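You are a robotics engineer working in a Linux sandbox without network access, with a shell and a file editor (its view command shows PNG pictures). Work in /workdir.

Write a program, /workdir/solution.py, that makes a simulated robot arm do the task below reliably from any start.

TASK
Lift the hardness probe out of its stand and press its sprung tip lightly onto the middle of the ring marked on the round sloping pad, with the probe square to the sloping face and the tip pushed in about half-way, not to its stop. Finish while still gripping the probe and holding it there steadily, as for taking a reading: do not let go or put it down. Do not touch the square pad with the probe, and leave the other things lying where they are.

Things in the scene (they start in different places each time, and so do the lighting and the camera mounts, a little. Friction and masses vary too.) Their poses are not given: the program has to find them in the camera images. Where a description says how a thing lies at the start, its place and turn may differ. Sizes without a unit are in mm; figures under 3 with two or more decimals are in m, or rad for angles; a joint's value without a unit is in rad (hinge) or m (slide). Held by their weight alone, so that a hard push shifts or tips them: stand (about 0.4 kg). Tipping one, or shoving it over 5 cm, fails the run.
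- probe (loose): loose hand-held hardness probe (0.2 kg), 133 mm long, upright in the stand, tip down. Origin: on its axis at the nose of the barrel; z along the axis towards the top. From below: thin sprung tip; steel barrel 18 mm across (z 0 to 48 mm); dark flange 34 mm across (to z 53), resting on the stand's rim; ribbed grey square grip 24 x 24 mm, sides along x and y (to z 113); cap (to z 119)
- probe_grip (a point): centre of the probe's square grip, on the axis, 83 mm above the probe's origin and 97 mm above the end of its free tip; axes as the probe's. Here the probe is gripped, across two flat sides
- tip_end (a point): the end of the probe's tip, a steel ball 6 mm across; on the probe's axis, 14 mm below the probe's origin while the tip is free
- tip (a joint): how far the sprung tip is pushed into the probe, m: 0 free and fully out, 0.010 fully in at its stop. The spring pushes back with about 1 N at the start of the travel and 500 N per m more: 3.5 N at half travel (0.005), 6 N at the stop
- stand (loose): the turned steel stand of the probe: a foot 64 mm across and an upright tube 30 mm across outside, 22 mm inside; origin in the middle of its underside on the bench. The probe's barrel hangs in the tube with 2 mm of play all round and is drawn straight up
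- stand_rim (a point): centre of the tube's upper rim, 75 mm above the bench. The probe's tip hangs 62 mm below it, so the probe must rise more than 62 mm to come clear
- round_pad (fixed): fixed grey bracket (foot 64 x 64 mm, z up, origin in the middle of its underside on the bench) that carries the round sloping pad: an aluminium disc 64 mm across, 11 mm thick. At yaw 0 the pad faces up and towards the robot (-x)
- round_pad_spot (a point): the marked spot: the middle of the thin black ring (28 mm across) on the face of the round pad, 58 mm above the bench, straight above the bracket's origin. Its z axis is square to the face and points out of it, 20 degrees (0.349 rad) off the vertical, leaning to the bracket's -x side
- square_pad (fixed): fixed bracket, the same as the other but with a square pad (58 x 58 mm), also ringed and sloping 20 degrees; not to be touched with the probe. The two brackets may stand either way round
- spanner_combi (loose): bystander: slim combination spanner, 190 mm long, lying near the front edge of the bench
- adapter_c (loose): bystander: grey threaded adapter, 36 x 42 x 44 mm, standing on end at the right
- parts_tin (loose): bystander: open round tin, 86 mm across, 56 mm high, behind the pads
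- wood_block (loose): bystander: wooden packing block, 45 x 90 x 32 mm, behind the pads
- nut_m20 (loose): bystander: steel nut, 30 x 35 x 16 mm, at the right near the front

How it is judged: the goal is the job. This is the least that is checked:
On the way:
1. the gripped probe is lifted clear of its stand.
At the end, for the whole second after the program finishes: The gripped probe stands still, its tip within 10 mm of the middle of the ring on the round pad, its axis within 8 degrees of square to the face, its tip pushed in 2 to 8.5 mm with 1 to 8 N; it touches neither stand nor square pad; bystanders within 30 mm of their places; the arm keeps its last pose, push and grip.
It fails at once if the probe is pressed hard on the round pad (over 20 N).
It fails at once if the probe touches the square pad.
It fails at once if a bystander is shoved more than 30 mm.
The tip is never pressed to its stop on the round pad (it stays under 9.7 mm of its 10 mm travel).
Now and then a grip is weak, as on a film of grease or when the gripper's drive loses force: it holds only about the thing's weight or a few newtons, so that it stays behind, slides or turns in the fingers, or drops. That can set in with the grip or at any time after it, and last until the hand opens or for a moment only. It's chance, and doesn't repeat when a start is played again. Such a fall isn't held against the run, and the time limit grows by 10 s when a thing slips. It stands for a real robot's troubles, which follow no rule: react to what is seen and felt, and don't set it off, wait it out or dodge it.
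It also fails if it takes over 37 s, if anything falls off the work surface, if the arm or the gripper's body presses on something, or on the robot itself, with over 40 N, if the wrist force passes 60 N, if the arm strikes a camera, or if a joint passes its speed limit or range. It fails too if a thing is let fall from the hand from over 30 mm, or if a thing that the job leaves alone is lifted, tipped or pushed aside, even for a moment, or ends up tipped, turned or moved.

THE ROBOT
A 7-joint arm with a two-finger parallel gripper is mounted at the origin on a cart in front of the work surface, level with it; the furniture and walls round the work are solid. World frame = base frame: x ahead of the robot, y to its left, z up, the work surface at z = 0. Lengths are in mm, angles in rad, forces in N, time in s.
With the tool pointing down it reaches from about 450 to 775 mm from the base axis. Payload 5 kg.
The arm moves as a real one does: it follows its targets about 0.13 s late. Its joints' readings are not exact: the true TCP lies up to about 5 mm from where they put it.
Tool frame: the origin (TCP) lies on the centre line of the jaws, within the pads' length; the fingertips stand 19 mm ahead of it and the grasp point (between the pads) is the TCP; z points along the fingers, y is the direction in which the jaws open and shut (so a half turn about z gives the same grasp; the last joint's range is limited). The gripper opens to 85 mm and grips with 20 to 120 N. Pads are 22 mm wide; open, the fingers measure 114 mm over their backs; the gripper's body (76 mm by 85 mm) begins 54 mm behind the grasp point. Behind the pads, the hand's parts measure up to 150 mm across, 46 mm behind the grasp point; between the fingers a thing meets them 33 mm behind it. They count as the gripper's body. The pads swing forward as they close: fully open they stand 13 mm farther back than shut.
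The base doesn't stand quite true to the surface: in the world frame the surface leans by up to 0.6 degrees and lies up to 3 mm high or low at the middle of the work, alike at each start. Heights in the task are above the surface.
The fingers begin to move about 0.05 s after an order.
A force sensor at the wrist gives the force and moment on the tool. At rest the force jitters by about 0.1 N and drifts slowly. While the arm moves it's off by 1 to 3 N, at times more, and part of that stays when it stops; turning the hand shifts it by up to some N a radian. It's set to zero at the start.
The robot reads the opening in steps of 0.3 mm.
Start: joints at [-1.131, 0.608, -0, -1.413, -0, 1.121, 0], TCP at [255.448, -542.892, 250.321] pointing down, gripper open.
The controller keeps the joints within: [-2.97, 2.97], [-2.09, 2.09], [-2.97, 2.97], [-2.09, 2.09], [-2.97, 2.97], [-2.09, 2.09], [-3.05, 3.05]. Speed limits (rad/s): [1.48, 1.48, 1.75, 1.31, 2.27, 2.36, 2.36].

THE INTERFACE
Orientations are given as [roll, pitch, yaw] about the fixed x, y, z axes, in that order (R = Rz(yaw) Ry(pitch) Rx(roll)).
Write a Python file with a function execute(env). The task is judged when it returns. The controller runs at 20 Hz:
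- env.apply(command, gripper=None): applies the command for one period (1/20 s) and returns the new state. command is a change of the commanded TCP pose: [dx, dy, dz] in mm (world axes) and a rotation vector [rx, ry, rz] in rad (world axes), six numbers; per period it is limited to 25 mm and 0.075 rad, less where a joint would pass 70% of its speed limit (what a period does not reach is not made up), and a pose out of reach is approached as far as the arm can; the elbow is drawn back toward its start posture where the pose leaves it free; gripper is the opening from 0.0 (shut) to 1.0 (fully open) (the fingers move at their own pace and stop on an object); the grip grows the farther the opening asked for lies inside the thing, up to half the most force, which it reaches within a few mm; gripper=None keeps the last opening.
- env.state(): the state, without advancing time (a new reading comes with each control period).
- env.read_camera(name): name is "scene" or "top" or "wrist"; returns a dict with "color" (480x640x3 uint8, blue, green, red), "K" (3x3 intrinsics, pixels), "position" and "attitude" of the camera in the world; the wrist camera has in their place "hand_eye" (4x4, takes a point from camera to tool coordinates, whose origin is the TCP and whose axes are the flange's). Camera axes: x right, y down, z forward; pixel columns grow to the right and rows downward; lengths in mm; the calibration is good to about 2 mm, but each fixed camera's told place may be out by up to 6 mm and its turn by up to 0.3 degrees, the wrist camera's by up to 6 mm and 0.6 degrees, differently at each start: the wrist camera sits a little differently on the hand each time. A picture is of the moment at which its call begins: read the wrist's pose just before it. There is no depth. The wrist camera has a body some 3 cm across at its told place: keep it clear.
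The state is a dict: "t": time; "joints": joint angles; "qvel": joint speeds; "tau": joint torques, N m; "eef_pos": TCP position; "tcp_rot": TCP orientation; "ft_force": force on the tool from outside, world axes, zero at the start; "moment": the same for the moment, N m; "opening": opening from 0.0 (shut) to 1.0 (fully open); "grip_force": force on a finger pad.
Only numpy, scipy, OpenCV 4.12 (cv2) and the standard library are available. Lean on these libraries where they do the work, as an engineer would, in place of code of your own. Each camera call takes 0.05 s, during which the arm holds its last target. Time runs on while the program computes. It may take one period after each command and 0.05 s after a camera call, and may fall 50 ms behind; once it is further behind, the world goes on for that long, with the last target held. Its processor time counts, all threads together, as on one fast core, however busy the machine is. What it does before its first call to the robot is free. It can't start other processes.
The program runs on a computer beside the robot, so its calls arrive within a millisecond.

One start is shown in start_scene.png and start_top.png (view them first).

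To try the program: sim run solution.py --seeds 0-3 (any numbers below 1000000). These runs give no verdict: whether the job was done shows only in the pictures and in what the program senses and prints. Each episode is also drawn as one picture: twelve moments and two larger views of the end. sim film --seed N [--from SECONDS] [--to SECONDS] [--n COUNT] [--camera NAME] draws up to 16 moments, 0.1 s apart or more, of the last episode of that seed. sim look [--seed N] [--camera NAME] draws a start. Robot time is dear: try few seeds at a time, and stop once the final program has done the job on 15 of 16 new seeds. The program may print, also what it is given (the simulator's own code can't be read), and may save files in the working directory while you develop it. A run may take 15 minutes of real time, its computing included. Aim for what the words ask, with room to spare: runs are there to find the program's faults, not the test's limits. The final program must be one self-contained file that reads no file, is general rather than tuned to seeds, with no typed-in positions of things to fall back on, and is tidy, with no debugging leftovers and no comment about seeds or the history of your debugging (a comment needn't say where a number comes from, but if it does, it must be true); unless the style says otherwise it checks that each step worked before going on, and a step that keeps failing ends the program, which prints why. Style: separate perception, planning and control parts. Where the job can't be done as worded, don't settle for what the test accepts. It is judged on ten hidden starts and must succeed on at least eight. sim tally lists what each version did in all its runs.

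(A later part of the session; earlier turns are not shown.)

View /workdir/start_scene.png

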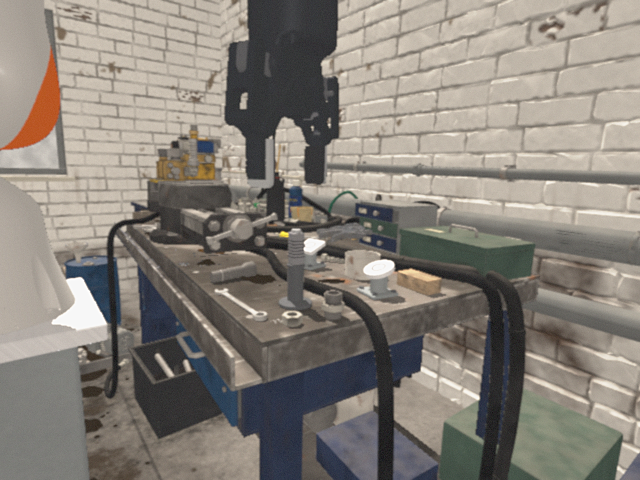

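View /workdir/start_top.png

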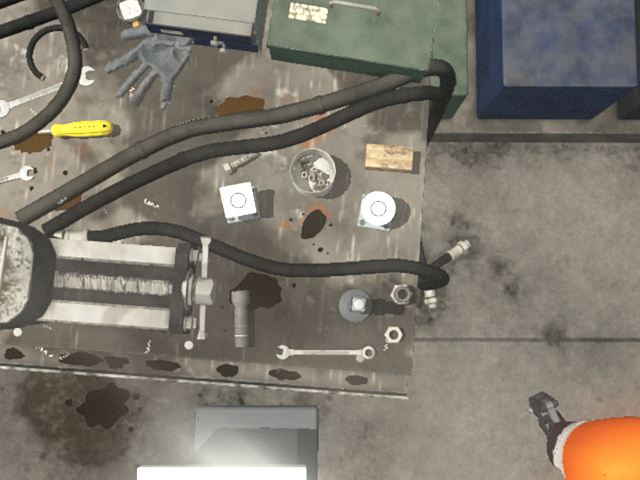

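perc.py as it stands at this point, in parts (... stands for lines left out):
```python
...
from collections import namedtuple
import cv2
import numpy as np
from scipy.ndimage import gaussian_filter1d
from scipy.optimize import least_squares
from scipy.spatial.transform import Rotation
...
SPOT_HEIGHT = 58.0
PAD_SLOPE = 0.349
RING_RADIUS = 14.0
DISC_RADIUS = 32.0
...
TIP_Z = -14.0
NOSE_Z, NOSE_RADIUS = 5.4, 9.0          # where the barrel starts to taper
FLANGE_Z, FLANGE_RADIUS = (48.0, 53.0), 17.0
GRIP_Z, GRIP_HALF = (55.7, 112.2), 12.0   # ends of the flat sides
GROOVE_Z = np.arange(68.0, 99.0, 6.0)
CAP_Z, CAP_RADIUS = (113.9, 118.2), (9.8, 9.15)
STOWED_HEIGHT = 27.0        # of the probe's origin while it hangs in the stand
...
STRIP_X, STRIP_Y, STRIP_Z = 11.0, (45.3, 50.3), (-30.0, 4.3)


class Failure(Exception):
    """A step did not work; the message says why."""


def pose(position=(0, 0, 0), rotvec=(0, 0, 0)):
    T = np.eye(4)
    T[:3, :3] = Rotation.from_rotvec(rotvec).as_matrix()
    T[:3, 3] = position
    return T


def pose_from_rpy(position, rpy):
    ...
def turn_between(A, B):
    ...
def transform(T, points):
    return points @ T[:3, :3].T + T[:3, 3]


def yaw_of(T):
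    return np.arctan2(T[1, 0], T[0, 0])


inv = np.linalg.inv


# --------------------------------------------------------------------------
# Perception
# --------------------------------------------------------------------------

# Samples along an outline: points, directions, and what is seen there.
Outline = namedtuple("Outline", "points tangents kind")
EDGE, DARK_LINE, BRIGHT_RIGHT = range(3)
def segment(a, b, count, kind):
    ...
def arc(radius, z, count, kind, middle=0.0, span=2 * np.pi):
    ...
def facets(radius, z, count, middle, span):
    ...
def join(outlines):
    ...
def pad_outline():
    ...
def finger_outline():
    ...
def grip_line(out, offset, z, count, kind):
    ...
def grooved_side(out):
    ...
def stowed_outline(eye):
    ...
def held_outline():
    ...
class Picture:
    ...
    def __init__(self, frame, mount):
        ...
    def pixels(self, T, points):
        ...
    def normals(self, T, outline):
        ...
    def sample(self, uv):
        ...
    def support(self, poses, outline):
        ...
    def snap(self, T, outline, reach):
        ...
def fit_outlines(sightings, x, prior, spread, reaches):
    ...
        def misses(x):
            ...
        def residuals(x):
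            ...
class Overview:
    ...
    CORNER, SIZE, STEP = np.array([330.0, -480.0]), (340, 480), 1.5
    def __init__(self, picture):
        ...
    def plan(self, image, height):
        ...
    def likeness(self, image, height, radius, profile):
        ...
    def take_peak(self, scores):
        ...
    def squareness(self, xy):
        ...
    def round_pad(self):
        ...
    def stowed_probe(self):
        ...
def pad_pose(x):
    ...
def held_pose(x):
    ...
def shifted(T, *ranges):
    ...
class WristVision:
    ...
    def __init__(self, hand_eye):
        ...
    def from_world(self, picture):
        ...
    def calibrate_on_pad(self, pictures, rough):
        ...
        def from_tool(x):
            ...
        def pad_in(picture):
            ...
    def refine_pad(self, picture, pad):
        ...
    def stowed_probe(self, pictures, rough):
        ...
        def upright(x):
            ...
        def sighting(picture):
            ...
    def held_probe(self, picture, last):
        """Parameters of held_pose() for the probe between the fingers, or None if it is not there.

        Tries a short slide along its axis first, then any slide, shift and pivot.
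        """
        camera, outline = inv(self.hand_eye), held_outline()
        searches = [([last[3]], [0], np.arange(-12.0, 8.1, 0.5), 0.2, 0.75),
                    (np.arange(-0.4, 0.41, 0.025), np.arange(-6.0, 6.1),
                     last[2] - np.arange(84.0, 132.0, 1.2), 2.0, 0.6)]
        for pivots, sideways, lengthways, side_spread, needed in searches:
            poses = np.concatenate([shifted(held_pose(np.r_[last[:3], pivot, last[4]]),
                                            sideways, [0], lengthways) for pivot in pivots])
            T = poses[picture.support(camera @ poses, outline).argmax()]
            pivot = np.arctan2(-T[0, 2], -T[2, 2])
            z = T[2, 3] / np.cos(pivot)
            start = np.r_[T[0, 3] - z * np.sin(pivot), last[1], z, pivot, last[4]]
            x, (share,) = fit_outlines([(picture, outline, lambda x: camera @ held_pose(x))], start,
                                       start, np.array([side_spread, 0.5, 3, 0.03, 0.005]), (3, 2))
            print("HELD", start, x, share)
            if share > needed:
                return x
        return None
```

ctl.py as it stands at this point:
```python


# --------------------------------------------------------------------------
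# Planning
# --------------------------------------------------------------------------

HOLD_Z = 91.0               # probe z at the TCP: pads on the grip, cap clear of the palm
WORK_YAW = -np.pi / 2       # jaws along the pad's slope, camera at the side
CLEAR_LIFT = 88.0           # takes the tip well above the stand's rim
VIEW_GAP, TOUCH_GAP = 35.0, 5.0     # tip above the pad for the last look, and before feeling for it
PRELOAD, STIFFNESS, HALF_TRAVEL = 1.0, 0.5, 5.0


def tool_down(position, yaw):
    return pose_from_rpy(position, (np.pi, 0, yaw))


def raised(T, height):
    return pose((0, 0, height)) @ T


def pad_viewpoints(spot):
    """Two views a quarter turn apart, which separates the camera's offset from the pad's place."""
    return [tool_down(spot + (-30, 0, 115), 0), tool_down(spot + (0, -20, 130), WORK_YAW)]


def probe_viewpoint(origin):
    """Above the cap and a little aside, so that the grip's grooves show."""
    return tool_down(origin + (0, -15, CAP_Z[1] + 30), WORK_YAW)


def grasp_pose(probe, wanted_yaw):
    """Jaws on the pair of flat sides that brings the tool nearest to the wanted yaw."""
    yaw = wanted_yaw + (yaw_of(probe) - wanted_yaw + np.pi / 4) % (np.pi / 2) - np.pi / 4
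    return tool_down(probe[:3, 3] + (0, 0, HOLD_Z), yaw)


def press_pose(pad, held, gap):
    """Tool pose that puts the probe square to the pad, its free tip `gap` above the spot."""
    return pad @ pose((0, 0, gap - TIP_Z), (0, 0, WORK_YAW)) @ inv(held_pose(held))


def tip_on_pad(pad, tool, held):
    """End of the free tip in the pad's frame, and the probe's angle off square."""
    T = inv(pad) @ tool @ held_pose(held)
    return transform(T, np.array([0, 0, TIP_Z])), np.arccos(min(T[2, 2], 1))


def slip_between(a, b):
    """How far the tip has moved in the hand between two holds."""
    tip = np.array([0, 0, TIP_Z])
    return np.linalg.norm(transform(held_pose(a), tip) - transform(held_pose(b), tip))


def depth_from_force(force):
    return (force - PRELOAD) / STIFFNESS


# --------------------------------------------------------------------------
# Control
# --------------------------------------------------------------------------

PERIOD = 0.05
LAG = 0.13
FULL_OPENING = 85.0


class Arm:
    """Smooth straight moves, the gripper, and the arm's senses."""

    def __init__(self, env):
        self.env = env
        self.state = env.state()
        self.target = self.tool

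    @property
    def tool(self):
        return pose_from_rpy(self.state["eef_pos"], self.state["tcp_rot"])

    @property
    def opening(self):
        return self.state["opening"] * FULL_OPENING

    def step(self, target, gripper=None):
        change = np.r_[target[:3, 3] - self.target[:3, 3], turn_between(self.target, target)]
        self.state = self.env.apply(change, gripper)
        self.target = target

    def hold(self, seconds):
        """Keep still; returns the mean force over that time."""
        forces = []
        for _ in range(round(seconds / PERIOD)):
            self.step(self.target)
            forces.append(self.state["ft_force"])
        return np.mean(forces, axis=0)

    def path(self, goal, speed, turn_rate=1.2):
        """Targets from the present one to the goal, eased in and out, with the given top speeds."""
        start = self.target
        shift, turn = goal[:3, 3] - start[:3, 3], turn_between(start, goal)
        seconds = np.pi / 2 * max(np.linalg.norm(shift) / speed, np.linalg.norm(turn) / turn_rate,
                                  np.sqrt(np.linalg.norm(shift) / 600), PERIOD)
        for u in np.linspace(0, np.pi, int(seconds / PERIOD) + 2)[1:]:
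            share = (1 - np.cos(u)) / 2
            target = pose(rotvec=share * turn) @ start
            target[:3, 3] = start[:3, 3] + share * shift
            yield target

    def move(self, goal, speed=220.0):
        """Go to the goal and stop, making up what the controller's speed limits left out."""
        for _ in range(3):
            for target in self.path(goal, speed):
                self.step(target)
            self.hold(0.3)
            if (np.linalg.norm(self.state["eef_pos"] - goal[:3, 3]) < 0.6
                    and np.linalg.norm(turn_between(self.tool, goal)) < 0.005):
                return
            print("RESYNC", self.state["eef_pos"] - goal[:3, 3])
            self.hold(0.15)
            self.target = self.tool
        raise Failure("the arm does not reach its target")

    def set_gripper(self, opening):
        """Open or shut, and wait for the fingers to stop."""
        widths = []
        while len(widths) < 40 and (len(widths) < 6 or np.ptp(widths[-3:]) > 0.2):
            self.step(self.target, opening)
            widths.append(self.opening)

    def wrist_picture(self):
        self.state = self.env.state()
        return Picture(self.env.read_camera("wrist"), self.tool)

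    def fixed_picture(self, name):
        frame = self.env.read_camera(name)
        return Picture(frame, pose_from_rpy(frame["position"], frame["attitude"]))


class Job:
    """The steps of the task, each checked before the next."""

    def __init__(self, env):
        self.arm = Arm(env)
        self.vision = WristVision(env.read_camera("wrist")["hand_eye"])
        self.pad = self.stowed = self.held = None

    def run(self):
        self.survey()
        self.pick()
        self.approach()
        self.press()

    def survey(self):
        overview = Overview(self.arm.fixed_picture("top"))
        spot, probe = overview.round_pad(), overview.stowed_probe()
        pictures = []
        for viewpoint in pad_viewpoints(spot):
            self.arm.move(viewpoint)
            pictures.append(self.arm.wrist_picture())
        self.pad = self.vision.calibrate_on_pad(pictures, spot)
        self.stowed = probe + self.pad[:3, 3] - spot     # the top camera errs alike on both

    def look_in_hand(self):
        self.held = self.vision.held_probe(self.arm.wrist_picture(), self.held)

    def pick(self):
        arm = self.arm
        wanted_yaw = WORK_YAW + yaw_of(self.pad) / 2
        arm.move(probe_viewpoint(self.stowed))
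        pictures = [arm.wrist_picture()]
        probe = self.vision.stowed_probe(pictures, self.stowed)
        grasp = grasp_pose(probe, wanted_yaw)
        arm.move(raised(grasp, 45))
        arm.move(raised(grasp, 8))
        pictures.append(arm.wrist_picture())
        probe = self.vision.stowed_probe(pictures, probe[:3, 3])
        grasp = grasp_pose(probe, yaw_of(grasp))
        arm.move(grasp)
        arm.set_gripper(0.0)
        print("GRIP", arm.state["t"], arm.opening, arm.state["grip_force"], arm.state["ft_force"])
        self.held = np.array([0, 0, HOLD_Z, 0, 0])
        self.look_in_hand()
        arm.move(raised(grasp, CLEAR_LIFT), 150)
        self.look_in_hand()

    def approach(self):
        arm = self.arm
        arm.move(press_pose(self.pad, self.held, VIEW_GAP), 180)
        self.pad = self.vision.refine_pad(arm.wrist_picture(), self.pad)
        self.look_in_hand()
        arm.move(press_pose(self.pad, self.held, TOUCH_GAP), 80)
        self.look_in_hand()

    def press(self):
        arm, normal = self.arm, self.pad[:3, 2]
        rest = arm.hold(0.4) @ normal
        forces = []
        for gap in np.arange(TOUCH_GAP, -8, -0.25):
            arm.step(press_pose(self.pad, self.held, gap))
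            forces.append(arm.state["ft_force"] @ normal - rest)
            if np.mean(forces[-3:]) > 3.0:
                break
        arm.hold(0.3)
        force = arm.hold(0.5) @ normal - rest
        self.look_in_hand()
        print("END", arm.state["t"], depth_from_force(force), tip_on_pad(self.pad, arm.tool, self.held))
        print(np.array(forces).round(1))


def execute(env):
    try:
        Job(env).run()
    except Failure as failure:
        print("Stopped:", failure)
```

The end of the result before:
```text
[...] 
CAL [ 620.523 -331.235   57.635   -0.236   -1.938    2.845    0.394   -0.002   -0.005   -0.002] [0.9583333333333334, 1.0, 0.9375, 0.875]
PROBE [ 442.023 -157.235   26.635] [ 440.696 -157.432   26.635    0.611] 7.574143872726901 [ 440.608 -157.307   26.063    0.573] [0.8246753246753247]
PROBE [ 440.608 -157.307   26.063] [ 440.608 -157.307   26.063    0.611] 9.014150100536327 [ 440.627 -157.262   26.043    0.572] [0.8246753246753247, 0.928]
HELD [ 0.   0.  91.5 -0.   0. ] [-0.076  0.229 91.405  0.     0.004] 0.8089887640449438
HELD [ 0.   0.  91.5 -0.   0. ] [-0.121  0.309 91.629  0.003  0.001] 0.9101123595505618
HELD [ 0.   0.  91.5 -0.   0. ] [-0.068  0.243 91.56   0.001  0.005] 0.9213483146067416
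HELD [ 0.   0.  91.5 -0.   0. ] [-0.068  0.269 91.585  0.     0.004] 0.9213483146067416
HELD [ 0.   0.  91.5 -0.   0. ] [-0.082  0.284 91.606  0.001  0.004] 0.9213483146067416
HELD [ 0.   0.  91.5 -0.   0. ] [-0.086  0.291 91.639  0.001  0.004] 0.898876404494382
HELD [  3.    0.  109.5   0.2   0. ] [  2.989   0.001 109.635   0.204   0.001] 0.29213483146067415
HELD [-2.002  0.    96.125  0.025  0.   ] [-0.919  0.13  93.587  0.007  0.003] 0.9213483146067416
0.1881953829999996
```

```bash
cd /workdir; sed -i 's/0.5), 0.2, 0.75)/0.5), 0.2, 0.66)/; s/1.2), 2.0, 0.6)/1.2), 2.0, 0.55)/' perc.py
python3 - <<'E'
s=open('perc.py').read()
s=s.replace('''

def pose(position''','''

class Slip(Failure):
    """The probe is not held as it should be, and has to be gripped afresh."""


def pose(position''',1)
open('perc.py','w').write(s)
s=open('ctl.py').read()
a=s.index("    def move(self");b=s.index("    def set_gripper")
s=s[:a]+'''    def move(self, goal, speed=220.0):
        """Go to the goal and stop, making up what the controller's speed limits left out."""
        for _ in range(3):
            for target in self.path(goal, speed):
                self.step(target)
            self.hold(0.3)
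            if (np.linalg.norm(self.state["eef_pos"] - goal[:3, 3]) < 0.6
                    and np.linalg.norm(turn_between(self.tool, goal)) < 0.005):
                return
            print("RESYNC", self.state["eef_pos"] - goal[:3, 3])
            self.hold(0.15)
            self.target = self.tool
        raise Failure("the arm does not reach its target")

    def move_while(self, goal, speed, all_well):
        """Go towards the goal, asking all_well() every few periods. True if it got there."""
        for count, target in enumerate(self.path(goal, speed), 1):
            self.step(target)
            if count % 3 == 0 and not all_well():
                self.hold(0.3)
                return False
        self.hold(0.3)
        return all_well()

'''+s[b:]
a=s.index("class Job");b=s.index("def execute")
s=s[:a]+'''class Job:
    """The steps of the task, each checked before the next."""

    GRIP_TRIES, PRESS_TRIES = 4, 5

    def __init__(self, env):
        self.arm = Arm(env)
        self.vision = WristVision(env.read_camera("wrist")["hand_eye"])
        self.pad = None         # pose of the marked spot
        self.stowed = None      # pose of the probe in its stand
        self.held = None        # how the probe sits in the hand, see held_pose()

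    def run(self):
        self.survey()
        for _ in range(self.GRIP_TRIES):
            try:
                self.grip()
                self.lift()
                self.carry()
                return self.take_reading()
            except Slip as slip:
                print(f"{self.arm.state['t']:.1f} s: {slip}")
                self.put_back()
        raise Failure("the probe keeps slipping")

    def survey(self):
        overview = Overview(self.arm.fixed_picture("top"))
        spot, probe = overview.round_pad(), overview.stowed_probe()
        pictures = []
        for viewpoint in pad_viewpoints(spot):
            self.arm.move(viewpoint)
            pictures.append(self.arm.wrist_picture())
        self.pad = self.vision.calibrate_on_pad(pictures, spot)
        self.stowed = pose(probe + self.pad[:3, 3] - spot)    # the top camera errs alike on both

    def locate_stowed(self, pictures):
        """Add a view of the probe in its stand and update its pose."""
        pictures.append(self.arm.wrist_picture())
        probe = self.vision.stowed_probe(pictures, self.stowed[:3, 3])
        if probe is None:
            raise Failure("the wrist camera does not show the probe in its stand")
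        self.stowed = probe

    def holding(self):
        return abs(self.arm.opening - 2 * GRIP_HALF) < 6

    def look_in_hand(self):
        """Update how the probe is held; returns how far it has slipped since the last look."""
        held = self.vision.held_probe(self.arm.wrist_picture(), self.held) if self.holding() else None
        if held is None:
            raise Slip("the probe is not between the fingers")
        slip, self.held = slip_between(self.held, held), held
        return slip

    def grip(self):
        arm, pictures = self.arm, []
        arm.move(probe_viewpoint(self.stowed[:3, 3]))
        self.locate_stowed(pictures)
        grasp = grasp_pose(self.stowed, WORK_YAW + yaw_of(self.pad) / 2)
        arm.move(raised(grasp, 45))
        arm.move(raised(grasp, 8))
        self.locate_stowed(pictures)
        arm.move(grasp_pose(self.stowed, yaw_of(grasp)))
        arm.set_gripper(0.0)
        print("GRIP", arm.state["t"], arm.opening, arm.state["grip_force"], arm.state["ft_force"])
        self.held = np.array([0, 0, HOLD_Z, 0, 0])
        self.stowed = arm.tool @ held_pose(self.held)
        self.look_in_hand()
        if not self.firm():
            raise Slip("the grip is weak")

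    def firm(self):
        return self.arm.state["grip_force"] > MIN_GRIP_FORCE

    def lift(self):
        seated = self.held

        def comes_along():
            self.look_in_hand()
            return self.firm() and slip_between(seated, self.held) < SLIP_LIMIT

        if not self.arm.move_while(raised(self.arm.target, CLEAR_LIFT), 150, comes_along):
            raise Slip("the grip gave way on lifting")

    def put_back(self):
        """Lower the probe into its stand if it is still in the hand, and open the hand."""
        arm = self.arm
        arm.hold(0.2)
        if self.holding():
            ...
        arm.set_gripper(1.0)

    def carry(self):
        self.arm.move(press_pose(self.pad, self.held, VIEW_GAP), 180)
        self.look_in_hand()
        pad = self.vision.refine_pad(self.arm.wrist_picture(), self.pad)
        if pad is not None:
            self.pad = pad

    def seen_depth(self):
        return -tip_on_pad(self.pad, self.arm.tool, self.held)[0][2]

    def take_reading(self):
        """Press until sight and touch agree that the tip is half in, on the spot and square."""
        arm = self.arm
        for _ in range(self.PRESS_TRIES):
            hover = press_pose(self.pad, self.held, TOUCH_GAP)
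            if not arm.move_while(hover, 60, lambda: self.look_in_hand() < SLIP_LIMIT):
                continue
            felt, seen = self.press()
            tip, angle = tip_on_pad(self.pad, arm.tool, self.held)
            print("END", arm.state["t"], felt, seen, tip, angle)
            return
        raise Failure("the tip does not settle half-way in")

    def press(self):
        arm, normal = self.arm, self.pad[:3, 2]
        rest = arm.hold(0.4) @ normal
        forces = []
        for gap in np.arange(TOUCH_GAP, -8, -0.25):
            arm.step(press_pose(self.pad, self.held, gap))
            forces.append(arm.state["ft_force"] @ normal - rest)
            if np.mean(forces[-3:]) > 3.0:
                break
        arm.hold(0.3)
        force = arm.hold(0.5) @ normal - rest
        self.look_in_hand()
        return depth_from_force(force), self.seen_depth()


'''+s[b:]
open('ctl.py','w').write(s)
E
echo
```

```bash
cd /workdir; python3 - <<'E'
s=open('ctl.py').read()
s=s.replace('''LAG = 0.13
FULL_OPENING = 85.0
''','''FULL_OPENING = 85.0
MIN_GRIP_FORCE = 25.0
SLIP_NOISE, SLIP_LIMIT = 0.8, 2.5   # tip movement in the hand that is ignored, and that calls for a new grip
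PRESS_STEP = 0.25                   # per period: slow enough for the force to read true
PRESS_LEAD = 0.8                    # how far the target runs ahead of the felt depth at that pace
''')
s=s.replace('''    def hold(self, seconds):''','''    def step_towards(self, goal, max_shift=6.0, max_turn=0.03):
        """One period towards a goal that may jump. True if the target has reached it."""
        shift, turn = goal[:3, 3] - self.target[:3, 3], turn_between(self.target, goal)
        periods = max(np.linalg.norm(shift) / max_shift, np.linalg.norm(turn) / max_turn, 1)
        self.step(between(self.target, goal, 1 / periods))
        return periods == 1

    def hold(self, seconds):''')
a=s.index("    def path(");b=s.index("    def move(self")
s=s[:a]+'''    def path(self, goal, speed, turn_rate=1.2):
        """Targets from the present one to the goal, eased in and out, with the given top speeds."""
        start = self.target
        distance = np.linalg.norm(goal[:3, 3] - start[:3, 3])
        angle = np.linalg.norm(turn_between(start, goal))
        seconds = np.pi / 2 * max(distance / speed, angle / turn_rate, np.sqrt(distance / 600), PERIOD)
        phases = np.linspace(0, np.pi, int(seconds / PERIOD) + 2)[1:]
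        return [between(start, goal, share) for share in (1 - np.cos(phases)) / 2]

'''+s[b:]
s=s.replace('''def pad_viewpoints''','''def between(A, B, share):
    T = pose(rotvec=share * turn_between(A, B)) @ A
    T[:3, 3] = A[:3, 3] + share * (B[:3, 3] - A[:3, 3])
    return T


def pad_viewpoints''')
s=s.replace("GRIP_TRIES, PRESS_TRIES = 4, 5","GRIP_TRIES, PRESS_TRIES = 4, 4")
a=s.index("    def holding(self)");b=s.index("def execute")
s=s[:a]+'''    def holding(self):
        return abs(self.arm.opening - 2 * GRIP_HALF) < 7

    def firm(self):
        return self.arm.state["grip_force"] > MIN_GRIP_FORCE

    def see_in_hand(self):
        """Update how the probe is held. False if it is not seen between the fingers."""
        held = self.vision.held_probe(self.arm.wrist_picture(), self.held) if self.holding() else None
        if held is not None and slip_between(self.held, held) > SLIP_NOISE:
            print("MOVED", self.arm.state["t"], held)
            self.held = held
        return held is not None

    def track(self):
        if not (self.see_in_hand() or self.see_in_hand()):
            raise Slip("the probe is not seen between the fingers")

    def stays_as(self, held):
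        return self.see_in_hand() and slip_between(held, self.held) < SLIP_LIMIT

    def grip(self):
        arm, pictures = self.arm, []
        arm.move(probe_viewpoint(self.stowed[:3, 3]))
        self.locate_stowed(pictures)
        grasp = grasp_pose(self.stowed, WORK_YAW + yaw_of(self.pad) / 2)
        arm.move(raised(grasp, 45))
        arm.move(raised(grasp, 8))
        self.locate_stowed(pictures)
        arm.move(grasp_pose(self.stowed, yaw_of(grasp)))
        arm.set_gripper(0.0)
        print("GRIP", arm.state["t"], arm.opening, arm.state["grip_force"], arm.state["ft_force"])
        self.held = np.array([0, 0, HOLD_Z, 0, 0])
        self.stowed = arm.tool @ held_pose(self.held)
        self.track()
        if not self.firm():
            raise Slip("the grip is weak")

    def lift(self):
        held, above = self.held, raised(self.arm.target, CLEAR_LIFT)
        if not self.arm.move_while(above, 170, lambda: self.stays_as(held) and self.firm()):
            raise Slip("the grip gave way on lifting")

    def put_back(self):
        """Lower the probe into its stand if it is still in the hand, then open the hand."""
        arm = self.arm
        arm.hold(0.2)
        for _ in range(8):
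            if not self.holding():
                break
            if np.linalg.norm((arm.tool - self.stowed)[:2, 3]) > 40:
                raise Failure("the probe is askew in the hand and cannot be put back")
            if not self.see_in_hand():
                arm.lower_until_touch(self.stowed[2, 3] + HOLD_Z)
                break
            held = self.held
            seat = raised(self.stowed @ inv(held_pose(held)), 1)
            if arm.move_while(seat, 90, lambda: self.stays_as(held)):
                break
        else:
            raise Failure("the probe could not be put back in its stand")
        arm.set_gripper(1.0)

    def carry(self):
        self.arm.move(press_pose(self.pad, self.held, VIEW_GAP), 180)
        self.track()
        pad = self.vision.refine_pad(self.arm.wrist_picture(), self.pad)
        if pad is None:
            raise Failure("the round pad is not seen below the probe")
        self.pad = pad

    def take_reading(self):
        """Press until sight and touch agree that the tip rests half in, square on the spot."""
        arm, gap = self.arm, TOUCH_GAP
        for _ in range(self.PRESS_TRIES):
            self.hover(gap)
            free_force = arm.hold(0.4) @ self.pad[:3, 2]
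            self.track()
            if self.tip()[0][2] < 1.5:
                gap += TOUCH_GAP        # it slid onto the pad, which spoils the force's zero
                continue
            self.press(free_force)
            held = self.held
            felt = depth_from_force(arm.hold(0.5) @ self.pad[:3, 2] - free_force)
            self.track()
            tip, tilt = self.tip()
            seen, miss = -tip[2], np.linalg.norm(tip[:2])
            print(f"{arm.state['t']:.1f} s: tip in by {felt:.1f} mm (felt), {seen:.1f} mm (seen), "
                  f"{miss:.1f} mm off the spot, {np.degrees(tilt):.1f} degrees off square")
            if (abs((felt + seen) / 2 - HALF_TRAVEL) < 1.2 and abs(felt - seen) < 2.5 and miss < 3
                    and tilt < 0.05 and slip_between(held, self.held) < SLIP_NOISE):
                return
            self.pad = self.pad @ pose((0, 0, np.clip((felt - seen) / 2, -3, 3)))
        raise Failure("the tip does not come to rest half-way in")

    def tip(self):
        return tip_on_pad(self.pad, self.arm.tool, self.held)

    def hover(self, gap):
        """Bring the tip to `gap` above the spot, following the probe if it moves in the hand."""
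        arm = self.arm
        for count in range(80):
            if count % 3 == 2:
                self.track()
            goal = press_pose(self.pad, self.held, gap)
            backing_off = (goal - arm.target)[:3, 3] @ self.pad[:3, 2] > 0
            if arm.step_towards(goal, 5.0 if backing_off else 2.0):
                arm.hold(0.3)
                return
        raise Failure("the probe does not stay put in the hand")

    def press(self, free_force):
        """Creep in along the pad's normal until the tip is half in."""
        arm, felt = self.arm, []
        for count, seen in enumerate(np.arange(-self.tip()[0][2], HALF_TRAVEL + 2.5, PRESS_STEP)):
            if count % 5 == 4:
                self.track()
            arm.step_towards(press_pose(self.pad, self.held, -seen), 2.0)
            felt.append(depth_from_force(arm.state["ft_force"] @ self.pad[:3, 2] - free_force))
            ahead = np.mean(felt[-3:]) + PRESS_LEAD
            if (ahead + seen) / 2 > HALF_TRAVEL or ahead > HALF_TRAVEL + 2.5:
                break
        arm.hold(0.3)


'''+s[b:]
s=s.replace('''    def set_gripper''','''    def lower_until_touch(self, lowest):
        """Go straight down until something pushes back or the TCP is at the given height."""
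        rest = self.hold(0.2)[2]
        while self.target[2, 3] > lowest and self.state["ft_force"][2] - rest < 4:
            self.step(raised(self.target, -0.7))

    def set_gripper''')
open('ctl.py','w').write(s)
s=open('perc.py').read()
s=s.replace('''            print("HELD", start, x, share)
''','''            if share < 0.72 or side_spread > 1: print("HELD", start, x, share)
''')
open('perc.py','w').write(s)
E
mkdir -p old; mv d/r_* old/; cat perc.py ctl.py rec.py > dev.py; sim run dev.py --seeds 7-12
```

```text
seed 7: ran (21.73 s, 0.18 s of it while the program computed)
  peaks (forces smoothed over 0.04 s; joint_speed as a share of its limit): {'wrist_N': 7.04, 'joint_speed': 0.49}
  printed:
    CAL [656.605 -81.543  59.254  -0.162   0.991  -1.749   0.825   0.001  -0.005  -0.002] [0.975, 0.9916666666666667, 0.9375, 0.9375]
    PROBE [ 445.105 -155.043   28.254] [ 444.68  -155.778   28.254    0.262] 7.831126392431054 [ 444.698 -155.55    27.746    0.303] [0.8938053097345132]
    PROBE [ 444.698 -155.55    27.746] [ 444.698 -155.55    27.746    0.262] 8.22588131239143 [ 444.679 -155.806   28.147    0.299] [0.8849557522123894, 0.896]
    GRIP 11.8333 23.35310304449649 58.32285761833191 [-0.158  0.057  6.283]
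    PAD [ 0.738 -0.199  1.188  0.002] 0.8666666666666667
    20.4 s: tip in by 5.2 mm (felt), 5.0 mm (seen), 0.1 mm off the spot, 0.0 degrees off square
    d/r_219959714.pkl
seed 8: ran (27.45 s, 0.35 s of it while the program computed)
  peaks (forces smoothed over 0.04 s; joint_speed as a share of its limit): {'wrist_N': 7.12, 'joint_speed': 0.59}
  printed:
    CAL [ 648.826 -269.02    59.763   -0.186    2.169   -3.238    0.955   -0.001   -0.009   -0.004] [1.0, 0.975, 0.9375, 0.875]
    PROBE [ 444.826 -159.52    28.763] [ 445.121 -161.191   28.763    0.96 ] 7.097609521374406 [ 444.867 -160.853   27.545    1.002] [0.9380530973451328]
    PROBE [ 444.867 -160.853   27.545] [ 444.376 -160.509   27.545    0.96 ] 7.974344563232581 [ 444.637 -160.399   26.733    1.003] [0.8761061946902655, 0.8]
    GRIP 11.325 23.35310304449649 58.34759831428528 [-0.587  1.441  6.175]
    11.9 s: the grip gave way on lifting
    MOVED 12.075 [-0.008  0.144 97.61  -0.002 -0.001]
    MOVED 12.525 [ 0.005  0.148 98.713 -0.004 -0.002]
    PROBE [ 444.773 -160.464   26.864] [ 444.253 -160.164   26.864    1.047] 7.930828108407571 [ 444.645 -160.495   26.937    1.005] [0.8938053097345132]
    PROBE [ 444.645 -160.495   26.937] [ 444.645 -160.495   26.937    1.047] 8.101639660641482 [ 444.412 -160.404   26.98     1.004] [0.8672566371681416, 0.8]
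    GRIP 17.45 23.35310304449649 58.34074079990387 [-0.781  1.217  6.258]
    PAD [ 0.583 -0.532  1.457  0.002] 0.8
    26.1 s: tip in by 4.3 mm (felt), 5.6 mm (seen), 0.1 mm off the spot, 0.0 degrees off square
    d/r_219981565.pkl
seed 9: ran (22.47 s, 0.17 s of it while the program computed)
  peaks (forces smoothed over 0.04 s; joint_speed as a share of its limit): {'wrist_N': 7.1, 'joint_speed': 0.44}
  printed:
    CAL [637.294 -42.095  60.001  -0.137  -2.709  -2.913   1.282  -0.01   -0.006  -0.   ] [0.975, 0.9666666666666667, 1.0, 1.0]
    PROBE [ 440.794 -150.095   29.001] [ 439.594 -152.173   29.001    1.047] 8.294685261763899 [ 439.756 -152.074   28.127    1.049] [0.9026548672566371]
    PROBE [ 439.756 -152.074   28.127] [ 438.717 -151.474   28.127    1.047] 8.59656841586801 [ 439.306 -151.471   27.264    1.049] [0.7610619469026548, 0.832]
    GRIP 12.375 23.35310304449649 58.49287390708923 [-1.414 -0.361  5.852]
    PAD [ 0.257 -0.206  1.261  0.002] 0.8166666666666667
    MOVED 16.275 [ 0.005  0.025 91.136 -0.005  0.006]
    21.1 s: tip in by 5.1 mm (felt), 5.8 mm (seen), 0.1 mm off the spot, 0.0 degrees off square
    d/r_219966033.pkl
seed 10: ran (22.08 s, 0.18 s of it while the program computed)
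  peaks (forces smoothed over 0.04 s; joint_speed as a share of its limit): {'wrist_N': 6.43, 'joint_speed': 0.43}
  printed:
    CAL [641.374 -91.884  57.33   -0.129   2.553  -4.912  -2.032  -0.004   0.001   0.001] [0.9416666666666667, 0.975, 0.9375, 1.0]
    PROBE [ 441.874 -249.384   26.33 ] [ 442.808 -252.477   26.33     1.484] 8.941019343964193 [ 442.432 -252.415   26.498    1.521] [0.968]
    PROBE [ 442.432 -252.415   26.498] [ 442.432 -252.415   26.498    1.484] 7.823747450468679 [ 442.293 -252.408   26.381    1.524] [0.952, 0.896]
    GRIP 11.8333 23.35310304449649 58.377578258514404 [-0.601  0.582  5.54 ]
    PAD [ 1.499 -0.293  0.743  0.   ] 0.8083333333333333
    20.7 s: tip in by 5.8 mm (felt), 5.1 mm (seen), 0.1 mm off the spot, 0.0 degrees off square
    d/r_219950709.pkl
seed 11: ran (22.72 s, 0.17 s of it while the program computed)
  peaks (forces smoothed over 0.04 s; joint_speed as a share of its limit): {'wrist_N': 5.76, 'joint_speed': 0.43}
  printed:
    CAL [647.717 -69.026  57.717   0.026  -1.397  -5.993  -1.922  -0.002  -0.012  -0.005] [0.9166666666666666, 0.9416666666666667, 1.0, 1.0]
    PROBE [ 451.217 -258.026   26.717] [ 451.276 -261.524   26.717    1.047] 8.146160396836683 [ 450.873 -261.513   26.39     1.07 ] [0.9380530973451328]
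    PROBE [ 450.873 -261.513   26.39 ] [ 450.353 -261.213   26.39     1.047] 8.682105544730135 [ 450.656 -261.314   26.082    1.075] [0.9292035398230089, 0.888]
    GRIP 12.3667 23.35310304449649 58.40197563171387 [-0.364 -0.027  5.354]
    PAD [ 1.195 -0.346  1.246  0.   ] 0.7833333333333333
    21.4 s: tip in by 5.9 mm (felt), 4.9 mm (seen), 0.2 mm off the spot, 0.0 degrees off square
    d/r_220000017.pkl
seed 12: ran (20.21 s, 0.16 s of it while the program computed)
  peaks (forces smoothed over 0.04 s; joint_speed as a share of its limit): {'wrist_N': 7.75, 'joint_speed': 0.53}
  printed:
    CAL [ 615.379 -146.193   60.559    0.078   -0.752   -0.07     2.632   -0.001   -0.      -0.001] [0.9416666666666667, 0.9666666666666667, 0.9375, 0.875]
    PROBE [ 447.379 -146.193   29.559] [ 446.508 -148.585   29.559    0.436] 8.05650908123988 [ 446.121 -148.655   29.405    0.416] [0.7792207792207793]
    PROBE [ 446.121 -148.655   29.405] [ 446.121 -148.655   29.405    0.436] 9.211491854449786 [ 446.049 -148.83    29.725    0.414] [0.7662337662337663, 0.888]
    GRIP 11.0583 23.35310304449649 58.32572042942047 [-1.391  0.318  6.769]
    PAD [ 0.152 -0.445  1.174  0.001] 0.8666666666666667
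    18.9 s: tip in by 5.8 mm (felt), 4.3 mm (seen), 0.2 mm off the spot, 0.0 degrees off square
    d/r_219997435.pkl
seed 7 drawn, picture: /workdir/pics/film_17_7.png
seed 8 drawn, picture: /workdir/pics/film_17_8.png
seed 9 drawn, picture: /workdir/pics/film_17_9.png
seed 10 drawn, picture: /workdir/pics/film_17_10.png
seed 11 drawn, picture: /workdir/pics/film_17_11.png
seed 12 drawn, picture: /workdir/pics/film_17_12.png
6 run
```

View /workdir/pics/film_17_8.png

```bash
cd /workdir; python3 -c "
import pickle,numpy as np
np.set_printoptions(precision=2,suppress=True)
log,p=pickle.load(open('d/r_219981565.pkl','rb'))
for l in log:
  if 10.6<l['t']<13.6:print(round(l['t'],2),l['eef_pos'],l['ft_force'],round(l['grip_force'],1),round(l['opening']*85,1))
"; sim film --seed 8 --from 24 --to 27 --n 4 --camera scene
```

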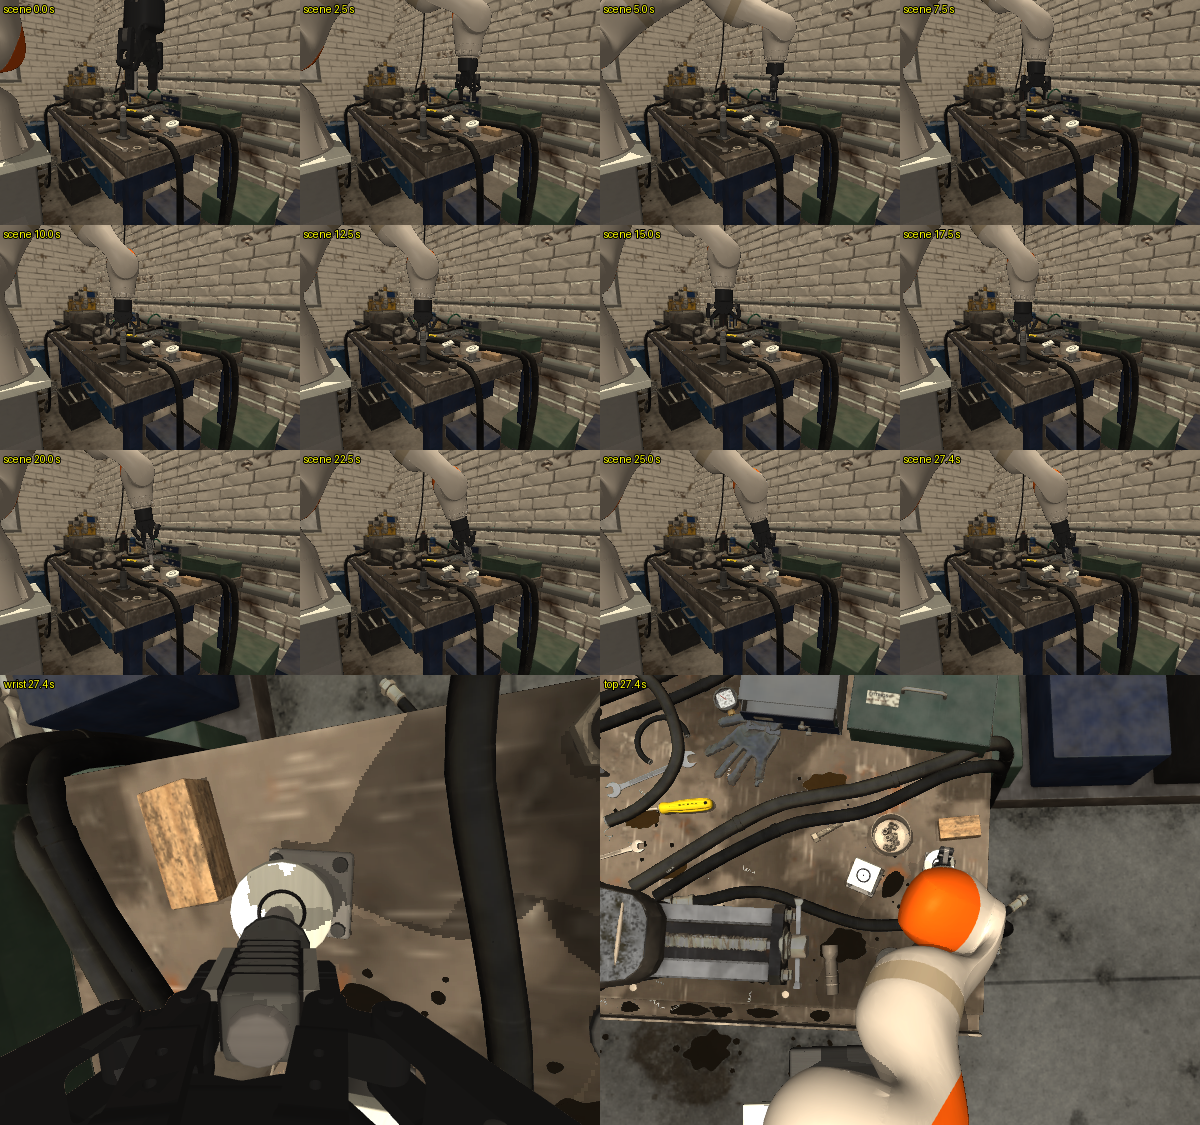

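```text
10.62 [ 444.61 -160.39  118.  ] [-0.12  1.27  0.22] 0.0 85.1
10.68 [ 444.62 -160.4   117.85] [-0.35  1.03  0.39] 0.0 85.1
10.72 [ 444.63 -160.4   117.79] [-0.34  0.94  0.27] 0.0 85.1
10.78 [ 444.62 -160.4   117.75] [-0.02  1.18  0.14] 0.0 85.1
10.82 [ 444.64 -160.4   117.75] [-0.15  1.29  0.17] 0.0 79.5
10.88 [ 444.63 -160.4   117.73] [0.07 1.13 0.36] 0.0 72.7
10.93 [ 444.64 -160.4   117.73] [-0.17  1.15  0.07] 0.0 65.9
10.97 [ 444.63 -160.4   117.73] [-0.21  1.02  0.41] 0.0 58.8
11.03 [ 444.64 -160.4   117.73] [-0.06  1.16  0.22] 0.0 51.4
11.07 [ 444.64 -160.39  117.73] [-0.28  1.05  0.26] 0.0 43.8
11.12 [ 444.64 -160.4   117.73] [0.03 1.24 0.2 ] 0.0 36.1
11.18 [ 444.64 -160.39  117.73] [-0.19  1.03  0.11] 0.0 28.1
11.22 [ 444.75 -160.44  117.85] [-0.29  1.32  8.98] 58.2 23.4
11.28 [ 444.75 -160.45  117.86] [-0.64  1.45  6.35] 58.3 23.4
11.32 [ 444.75 -160.45  117.86] [-0.59  1.44  6.18] 58.3 23.4
11.43 [ 444.75 -160.45  117.86] [0.37 1.03 2.17] 58.9 23.4
11.47 [ 444.66 -160.4   118.04] [-0.14  1.13 -2.63] 43.4 23.4
11.53 [ 444.55 -160.36  118.91] [ 0.24  0.85 -2.67] 18.5 23.6
11.62 [ 444.61 -160.39  122.48] [ 0.16  1.22 -1.03] 16.0 23.6
11.68 [ 444.66 -160.4   123.45] [ 0.01  0.86 -1.11] 15.9 23.6
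11.72 [ 444.65 -160.4   123.91] [-0.14  1.08 -1.17] 15.9 23.6
11.78 [ 444.65 -160.4   124.12] [-0.16  0.96 -0.96] 15.8 23.6
11.82 [ 444.64 -160.4   124.22] [-0.2   0.8  -1.31] 15.8 23.6
11.88 [ 444.63 -160.4   124.26] [-0.11  1.02 -1.18] 15.7 23.6
11.93 [ 444.62 -160.39  124.28] [-0.31  0.94 -1.19] 15.7 23.6
11.97 [ 444.62 -160.39  124.28] [-0.28  0.75 -1.26] 15.7 23.6
12.03 [ 444.62 -160.39  124.29] [-0.33  0.85 -1.37] 15.7 23.6
12.07 [ 444.61 -160.39  124.29] [-0.37  0.84 -1.35] 15.7 23.6
12.18 [ 444.62 -160.39  124.3 ] [-0.38  0.89 -1.33] 15.7 23.6
12.22 [ 444.63 -160.41  124.47] [-0.13  1.32 -1.59] 15.6 23.6
12.28 [ 444.7  -160.42  124.82] [-0.29  1.   -0.95] 15.5 23.6
12.32 [ 444.76 -160.5   125.12] [-0.39  1.27 -0.99] 15.3 23.6
12.38 [ 444.8  -160.51  125.29] [-0.13  0.99 -0.78] 15.2 23.6
12.43 [ 444.82 -160.51  125.38] [-0.45  0.99 -1.04] 15.2 23.6
12.47 [ 444.82 -160.52  125.41] [-0.28  0.94 -0.94] 15.1 23.6
12.53 [ 444.82 -160.52  125.42] [-0.25  0.88 -1.02] 15.1 23.6
12.62 [ 444.83 -160.52  125.44] [-0.23  1.07 -1.07] 15.1 23.6
12.68 [ 444.86 -160.53  125.46] [-0.3   0.83  0.5 ] 0.0 29.6
12.72 [ 444.87 -160.54  125.47] [-0.05  0.88  0.36] 0.0 37.0
12.78 [ 444.87 -160.54  125.47] [-0.07  0.93  0.15] 0.0 44.3
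12.82 [ 444.87 -160.54  125.47] [-0.14  0.76  0.28] 0.0 51.7
12.88 [ 444.87 -160.54  125.47] [-0.17  0.95  0.21] 0.0 59.1
12.93 [ 444.86 -160.54  125.47] [-0.13  0.96  0.27] 0.0 66.2
12.97 [ 444.87 -160.54  125.47] [-0.07  0.88  0.07] 0.0 73.0
13.03 [ 444.87 -160.54  125.47] [0.04 0.85 0.17] 0.0 79.8
13.07 [ 444.87 -160.53  125.48] [-0.22  1.05  0.26] 0.0 84.5
13.12 [ 444.87 -160.54  125.47] [-0.03  0.81  0.01] 0.0 84.8
13.18 [ 444.86 -160.54  125.47] [-0.16  0.96  0.16] 0.0 85.1
13.22 [ 444.86 -160.54  125.47] [-0.12  0.93  0.21] 0.0 85.1
13.28 [ 444.86 -160.53  125.47] [-0.15  0.91 -0.03] 0.0 85.1
13.32 [ 444.85 -160.54  125.48] [-0.13  1.17  0.09] 0.0 85.1
13.38 [ 444.83 -160.58  125.66] [-0.34  1.03 -0.35] 0.0 85.1
13.43 [ 444.82 -160.76  126.34] [-0.51  1.44 -0.6 ] 0.0 85.1
13.47 [ 444.81 -161.16  127.75] [-0.36  0.9  -0.62] 0.0 85.1
13.53 [ 444.8  -161.82  130.  ] [ 0.53 -0.02 -0.8 ] 0.0 85.1
13.57 [ 444.81 -162.73  133.08] [-0.46  1.12 -0.15] 0.0 85.1
picture: /workdir/pics/part_0_8.png
```

```bash
cd /workdir; python3 - <<'E'
s=open('ctl.py').read()
a=s.index("    def step_towards");b=s.index("    def hold(")
s=s[:a]+s[b:]
a=s.index("    def carry(self)");b=s.index("def execute")
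s=s[:a]+'''    def carry(self):
        self.arm.move(press_pose(self.pad, self.held, VIEW_GAP), 210)
        self.zero_force(0.15)
        pad = self.vision.refine_pad(self.arm.wrist_picture(), self.pad)
        if pad is None:
            raise Failure("the round pad is not seen below the probe")
        self.pad = pad

    def tip(self):
        return tip_on_pad(self.pad, self.arm.target, self.held)

    def zero_force(self, seconds):
        """Take the force at rest as zero, unless the probe has slid down onto the pad."""
        force = self.arm.hold(seconds)
        self.track()
        if self.tip()[0][2] > 1.5 or self.free_force is None:
            self.free_force = force

    def felt_depth(self, force):
        return depth_from_force((force - self.free_force) @ self.pad[:3, 2])

    def take_reading(self):
        """Press until sight and touch agree that the tip rests half in, square on the spot."""
        for _ in range(self.PRESS_TRIES):
            self.aim()
            self.zero_force(0.4)
            self.press()
            held = self.held
            felt = self.felt_depth(self.arm.hold(0.5))
            self.track()
            tip, tilt = self.tip()
            seen, miss = -tip[2], np.linalg.norm(tip[:2])
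            print(f"{self.arm.state['t']:.1f} s: tip in by {felt:.1f} mm (felt), {seen:.1f} mm (seen), "
                  f"{miss:.1f} mm off the spot, {np.degrees(tilt):.1f} degrees off square")
            if (abs((felt + seen) / 2 - HALF_TRAVEL) < 1.2 and abs(felt - seen) < 3 and miss < 4
                    and tilt < np.radians(4) and slip_between(held, self.held) < SLIP_NOISE):
                return
            self.pad = self.pad @ pose((0, 0, np.clip((felt - seen) / 2, -2, 2)))
        raise Failure("the tip does not come to rest half-way in")

    def aim(self):
        """Bring the tip just above the spot, starting over if the probe moves in the hand."""
        for _ in range(4):
            held = self.held
            if self.arm.move_while(press_pose(self.pad, held, TOUCH_GAP), 60, lambda: self.stays_as(held)):
                return
            self.track()
            if self.tip()[0][2] < 1.5:
                return      # it has slid onto the pad: drawing back would only pull it out of the hand

    def press(self):
        """Creep in along the pad's normal until the tip is half in."""
        arm, felt = self.arm, []
        for count in range(200):
            if count % 5 == 4:
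                self.track()
            felt.append(self.felt_depth(arm.state["ft_force"]))
            depths = np.mean(felt[-3:]) + PRESS_LEAD, -self.tip()[0][2]
            if np.mean(depths) > HALF_TRAVEL or max(depths) > HALF_TRAVEL + 2.5:
                break
            arm.step(pose(-PRESS_STEP * self.pad[:3, 2]) @ arm.target)
        arm.hold(0.3)


'''+s[b:]
s=s.replace('''see held_pose()
''','''see held_pose()
        self.free_force = None  # wrist force with the probe hanging free above the pad
''')
open('ctl.py','w').write(s)
s=open('perc.py').read()
import re
s=re.sub(r'        print\("(CAL|PROBE|PAD)".*\n',lambda m:'        SH.append(("%s",np.round(%s,2)))\n'%(m[1],'share' if m[1]=='PAD' else 'shares'),s)
s=s.replace("inv = np.linalg.inv\n","inv = np.linalg.inv\nSH=[]\n")
open('perc.py','w').write(s)
s=open('rec.py').read()
s=s.replace("print(f)","print(f,*[b for a,b in SH],'weak:',[round(l['t'],2) for l in r.log if 1<l['grip_force']<45][:4])")
open('rec.py','w').write(s)
E
cat perc.py ctl.py rec.py > dev.py; sim run dev.py --seeds 13-22 | grep -v drawn
```

```text
seed 13: ran (22.81 s, 0.16 s of it while the program computed)
  peaks (forces smoothed over 0.04 s; joint_speed as a share of its limit): {'wrist_N': 6.93, 'joint_speed': 0.43}
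  printed:
    GRIP 12.5083 23.35310304449649 58.4016090631485 [-0.164  0.417  6.073]
    HELD [ 0.  0. 91. -0.  0.] [ 0.003  0.296 91.128 -0.003 -0.001] 0.7191011235955056
    21.5 s: tip in by 4.4 mm (felt), 5.8 mm (seen), 0.0 mm off the spot, 0.0 degrees off square
    d/r_220154171.pkl [0.96 0.88 0.94 1.  ] [0.94] [0.9  0.88] 0.79 weak: []
seed 14: ran (27.09 s, 0.34 s of it while the program computed)
  peaks (forces smoothed over 0.04 s; joint_speed as a share of its limit): {'wrist_N': 6.97, 'joint_speed': 0.51}
  printed:
    GRIP 11.6333 23.35310304449649 58.42102825641632 [-0.249  0.622  5.654]
    MOVED 11.8333 [-0.064  0.24  92.117  0.001  0.001]
    12.2 s: the grip gave way on lifting
    MOVED 12.3833 [-0.133  0.217 97.535  0.004  0.001]
    MOVED 12.8333 [-0.182  0.233 98.572  0.006  0.   ]
    GRIP 17.4417 23.35310304449649 58.408886790275574 [-0.443  0.677  6.007]
    25.7 s: tip in by 5.2 mm (felt), 4.5 mm (seen), 0.0 mm off the spot, 0.0 degrees off square
    d/r_220173038.pkl [0.98 0.98 1.   1.  ] [0.83] [0.82 0.89] [0.84] [0.82 0.87] 0.8 weak: [11.78, 11.83, 11.93, 11.98]
seed 15: ran (21.39 s, 0.19 s of it while the program computed)
  peaks (forces smoothed over 0.04 s; joint_speed as a share of its limit): {'wrist_N': 7.01, 'joint_speed': 0.54}
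  printed:
    GRIP 11.5417 23.35310304449649 58.311612010002136 [-1.088 -0.049  6.777]
    20.0 s: tip in by 4.9 mm (felt), 5.8 mm (seen), 0.0 mm off the spot, 0.0 degrees off square
    d/r_220175514.pkl [0.97 0.99 1.   1.  ] [0.85] [0.86 0.87] 0.86 weak: []
seed 16: ran (27.1 s, 0.35 s of it while the program computed)
  peaks (forces smoothed over 0.04 s; joint_speed as a share of its limit): {'wrist_N': 6.97, 'joint_speed': 0.53}
  printed:
    GRIP 11.7833 23.35310304449649 58.32372486591339 [-1.064  0.105  6.002]
    MOVED 11.9833 [-0.007  0.112 92.011 -0.002 -0.   ]
    12.3 s: the grip gave way on lifting
    MOVED 12.5333 [ 0.004  0.111 97.551 -0.002 -0.001]
    MOVED 12.9833 [ 0.003  0.106 98.564 -0.004 -0.001]
    GRIP 17.35 23.35310304449649 58.31627011299133 [-1.341  0.112  6.33 ]
    25.8 s: tip in by 5.2 mm (felt), 5.3 mm (seen), 0.0 mm off the spot, 0.0 degrees off square
    d/r_220171269.pkl [1.   0.93 0.94 0.94] [0.93] [0.85 0.82] [0.84] [0.85 0.84] 0.81 weak: [11.93, 11.98, 12.08, 12.13]
seed 17: ran (22.12 s, 0.17 s of it while the program computed)
  peaks (forces smoothed over 0.04 s; joint_speed as a share of its limit): {'wrist_N': 6.5, 'joint_speed': 0.43}
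  printed:
    GRIP 12.0167 23.35310304449649 58.37690234184265 [0.061 0.123 6.049]
    20.8 s: tip in by 5.1 mm (felt), 5.3 mm (seen), 0.0 mm off the spot, 0.0 degrees off square
    d/r_220199262.pkl [0.98 0.92 0.94 1.  ] [0.9] [0.86 0.78] 0.83 weak: []
seed 18: ran (21.81 s, 0.16 s of it while the program computed)
  peaks (forces smoothed over 0.04 s; joint_speed as a share of its limit): {'wrist_N': 5.99, 'joint_speed': 0.43}
  printed:
    GRIP 11.9083 23.35310304449649 58.415449261665344 [ 0.293 -0.124  5.434]
    20.5 s: tip in by 5.0 mm (felt), 5.0 mm (seen), 0.0 mm off the spot, 0.0 degrees off square
    d/r_220231081.pkl [0.95 0.96 1.   1.  ] [0.91] [0.85 0.82] 0.78 weak: []
seed 19: ran (22.6 s, 0.2 s of it while the program computed)
  peaks (forces smoothed over 0.04 s; joint_speed as a share of its limit): {'wrist_N': 6.83, 'joint_speed': 0.43}
  printed:
    GRIP 12.55 23.35310304449649 58.43290328979492 [-0.268  0.453  5.138]
    21.2 s: tip in by 4.7 mm (felt), 4.7 mm (seen), 0.0 mm off the spot, 0.0 degrees off square
    d/r_220232432.pkl [0.93 0.96 1.   1.  ] [0.84] [0.84 0.86] 0.78 weak: []
seed 20: ran (25.42 s, 0.37 s of it while the program computed)
  peaks (forces smoothed over 0.04 s; joint_speed as a share of its limit): {'wrist_N': 7.39, 'joint_speed': 0.55}
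  printed:
    GRIP 10.4833 23.35310304449649 58.31583559513092 [-0.258  0.592  6.921]
    MOVED 10.6833 [-0.019  0.106 92.111 -0.003  0.001]
    11.0 s: the grip gave way on lifting
    MOVED 11.2333 [-0.03   0.142 97.557 -0.006  0.002]
    HELD [-0.03   0.142 98.057 -0.006  0.002] [-0.055  0.159 98.54  -0.01   0.001] 0.7191011235955056
    MOVED 11.6833 [-0.055  0.159 98.54  -0.01   0.001]
    GRIP 15.9167 23.35310304449649 58.306841254234314 [-0.455  0.325  7.129]
    HELD [ 0.  0. 91. -0.  0.] [-0.013  0.166 91.168 -0.004  0.001] 0.7078651685393258
    HELD [ 0.  0. 91. -0.  0.] [-0.02   0.195 91.237 -0.004  0.001] 0.6966292134831461
    24.1 s: tip in by 4.7 mm (felt), 5.5 mm (seen), 0.0 mm off the spot, 0.0 degrees off square
    d/r_220233497.pkl [0.95 0.98 1.   0.94] [0.88] [0.88 0.83] [0.9] [0.87 0.84] 0.8 weak: [10.63, 10.68, 10.78, 10.83]
seed 21: ran (20.63 s, 0.18 s of it while the program computed)
  peaks (forces smoothed over 0.04 s; joint_speed as a share of its limit): {'wrist_N': 7.01, 'joint_speed': 0.58}
  printed:
    GRIP 10.8333 23.35310304449649 58.302932381629944 [0.002 0.253 6.653]
    MOVED 14.1333 [-0.031 -0.043 91.24  -0.005  0.005]
    19.3 s: tip in by 5.1 mm (felt), 5.0 mm (seen), 0.0 mm off the spot, 0.0 degrees off square
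    d/r_220242395.pkl [0.99 0.98 1.   0.94] [0.95] [0.96 0.94] 0.87 weak: []
seed 22: ran (22.91 s, 0.16 s of it while the program computed)
  peaks (forces smoothed over 0.04 s; joint_speed as a share of its limit): {'wrist_N': 6.59, 'joint_speed': 0.43}
  printed:
    GRIP 12.3583 23.35310304449649 58.30832540988922 [-0.684  0.137  5.905]
    21.6 s: tip in by 4.7 mm (felt), 5.5 mm (seen), 0.0 mm off the spot, 0.0 degrees off square
    d/r_220277835.pkl [0.96 0.98 1.   1.  ] [0.89] [0.87 0.85] 0.79 weak: []
10 run
```

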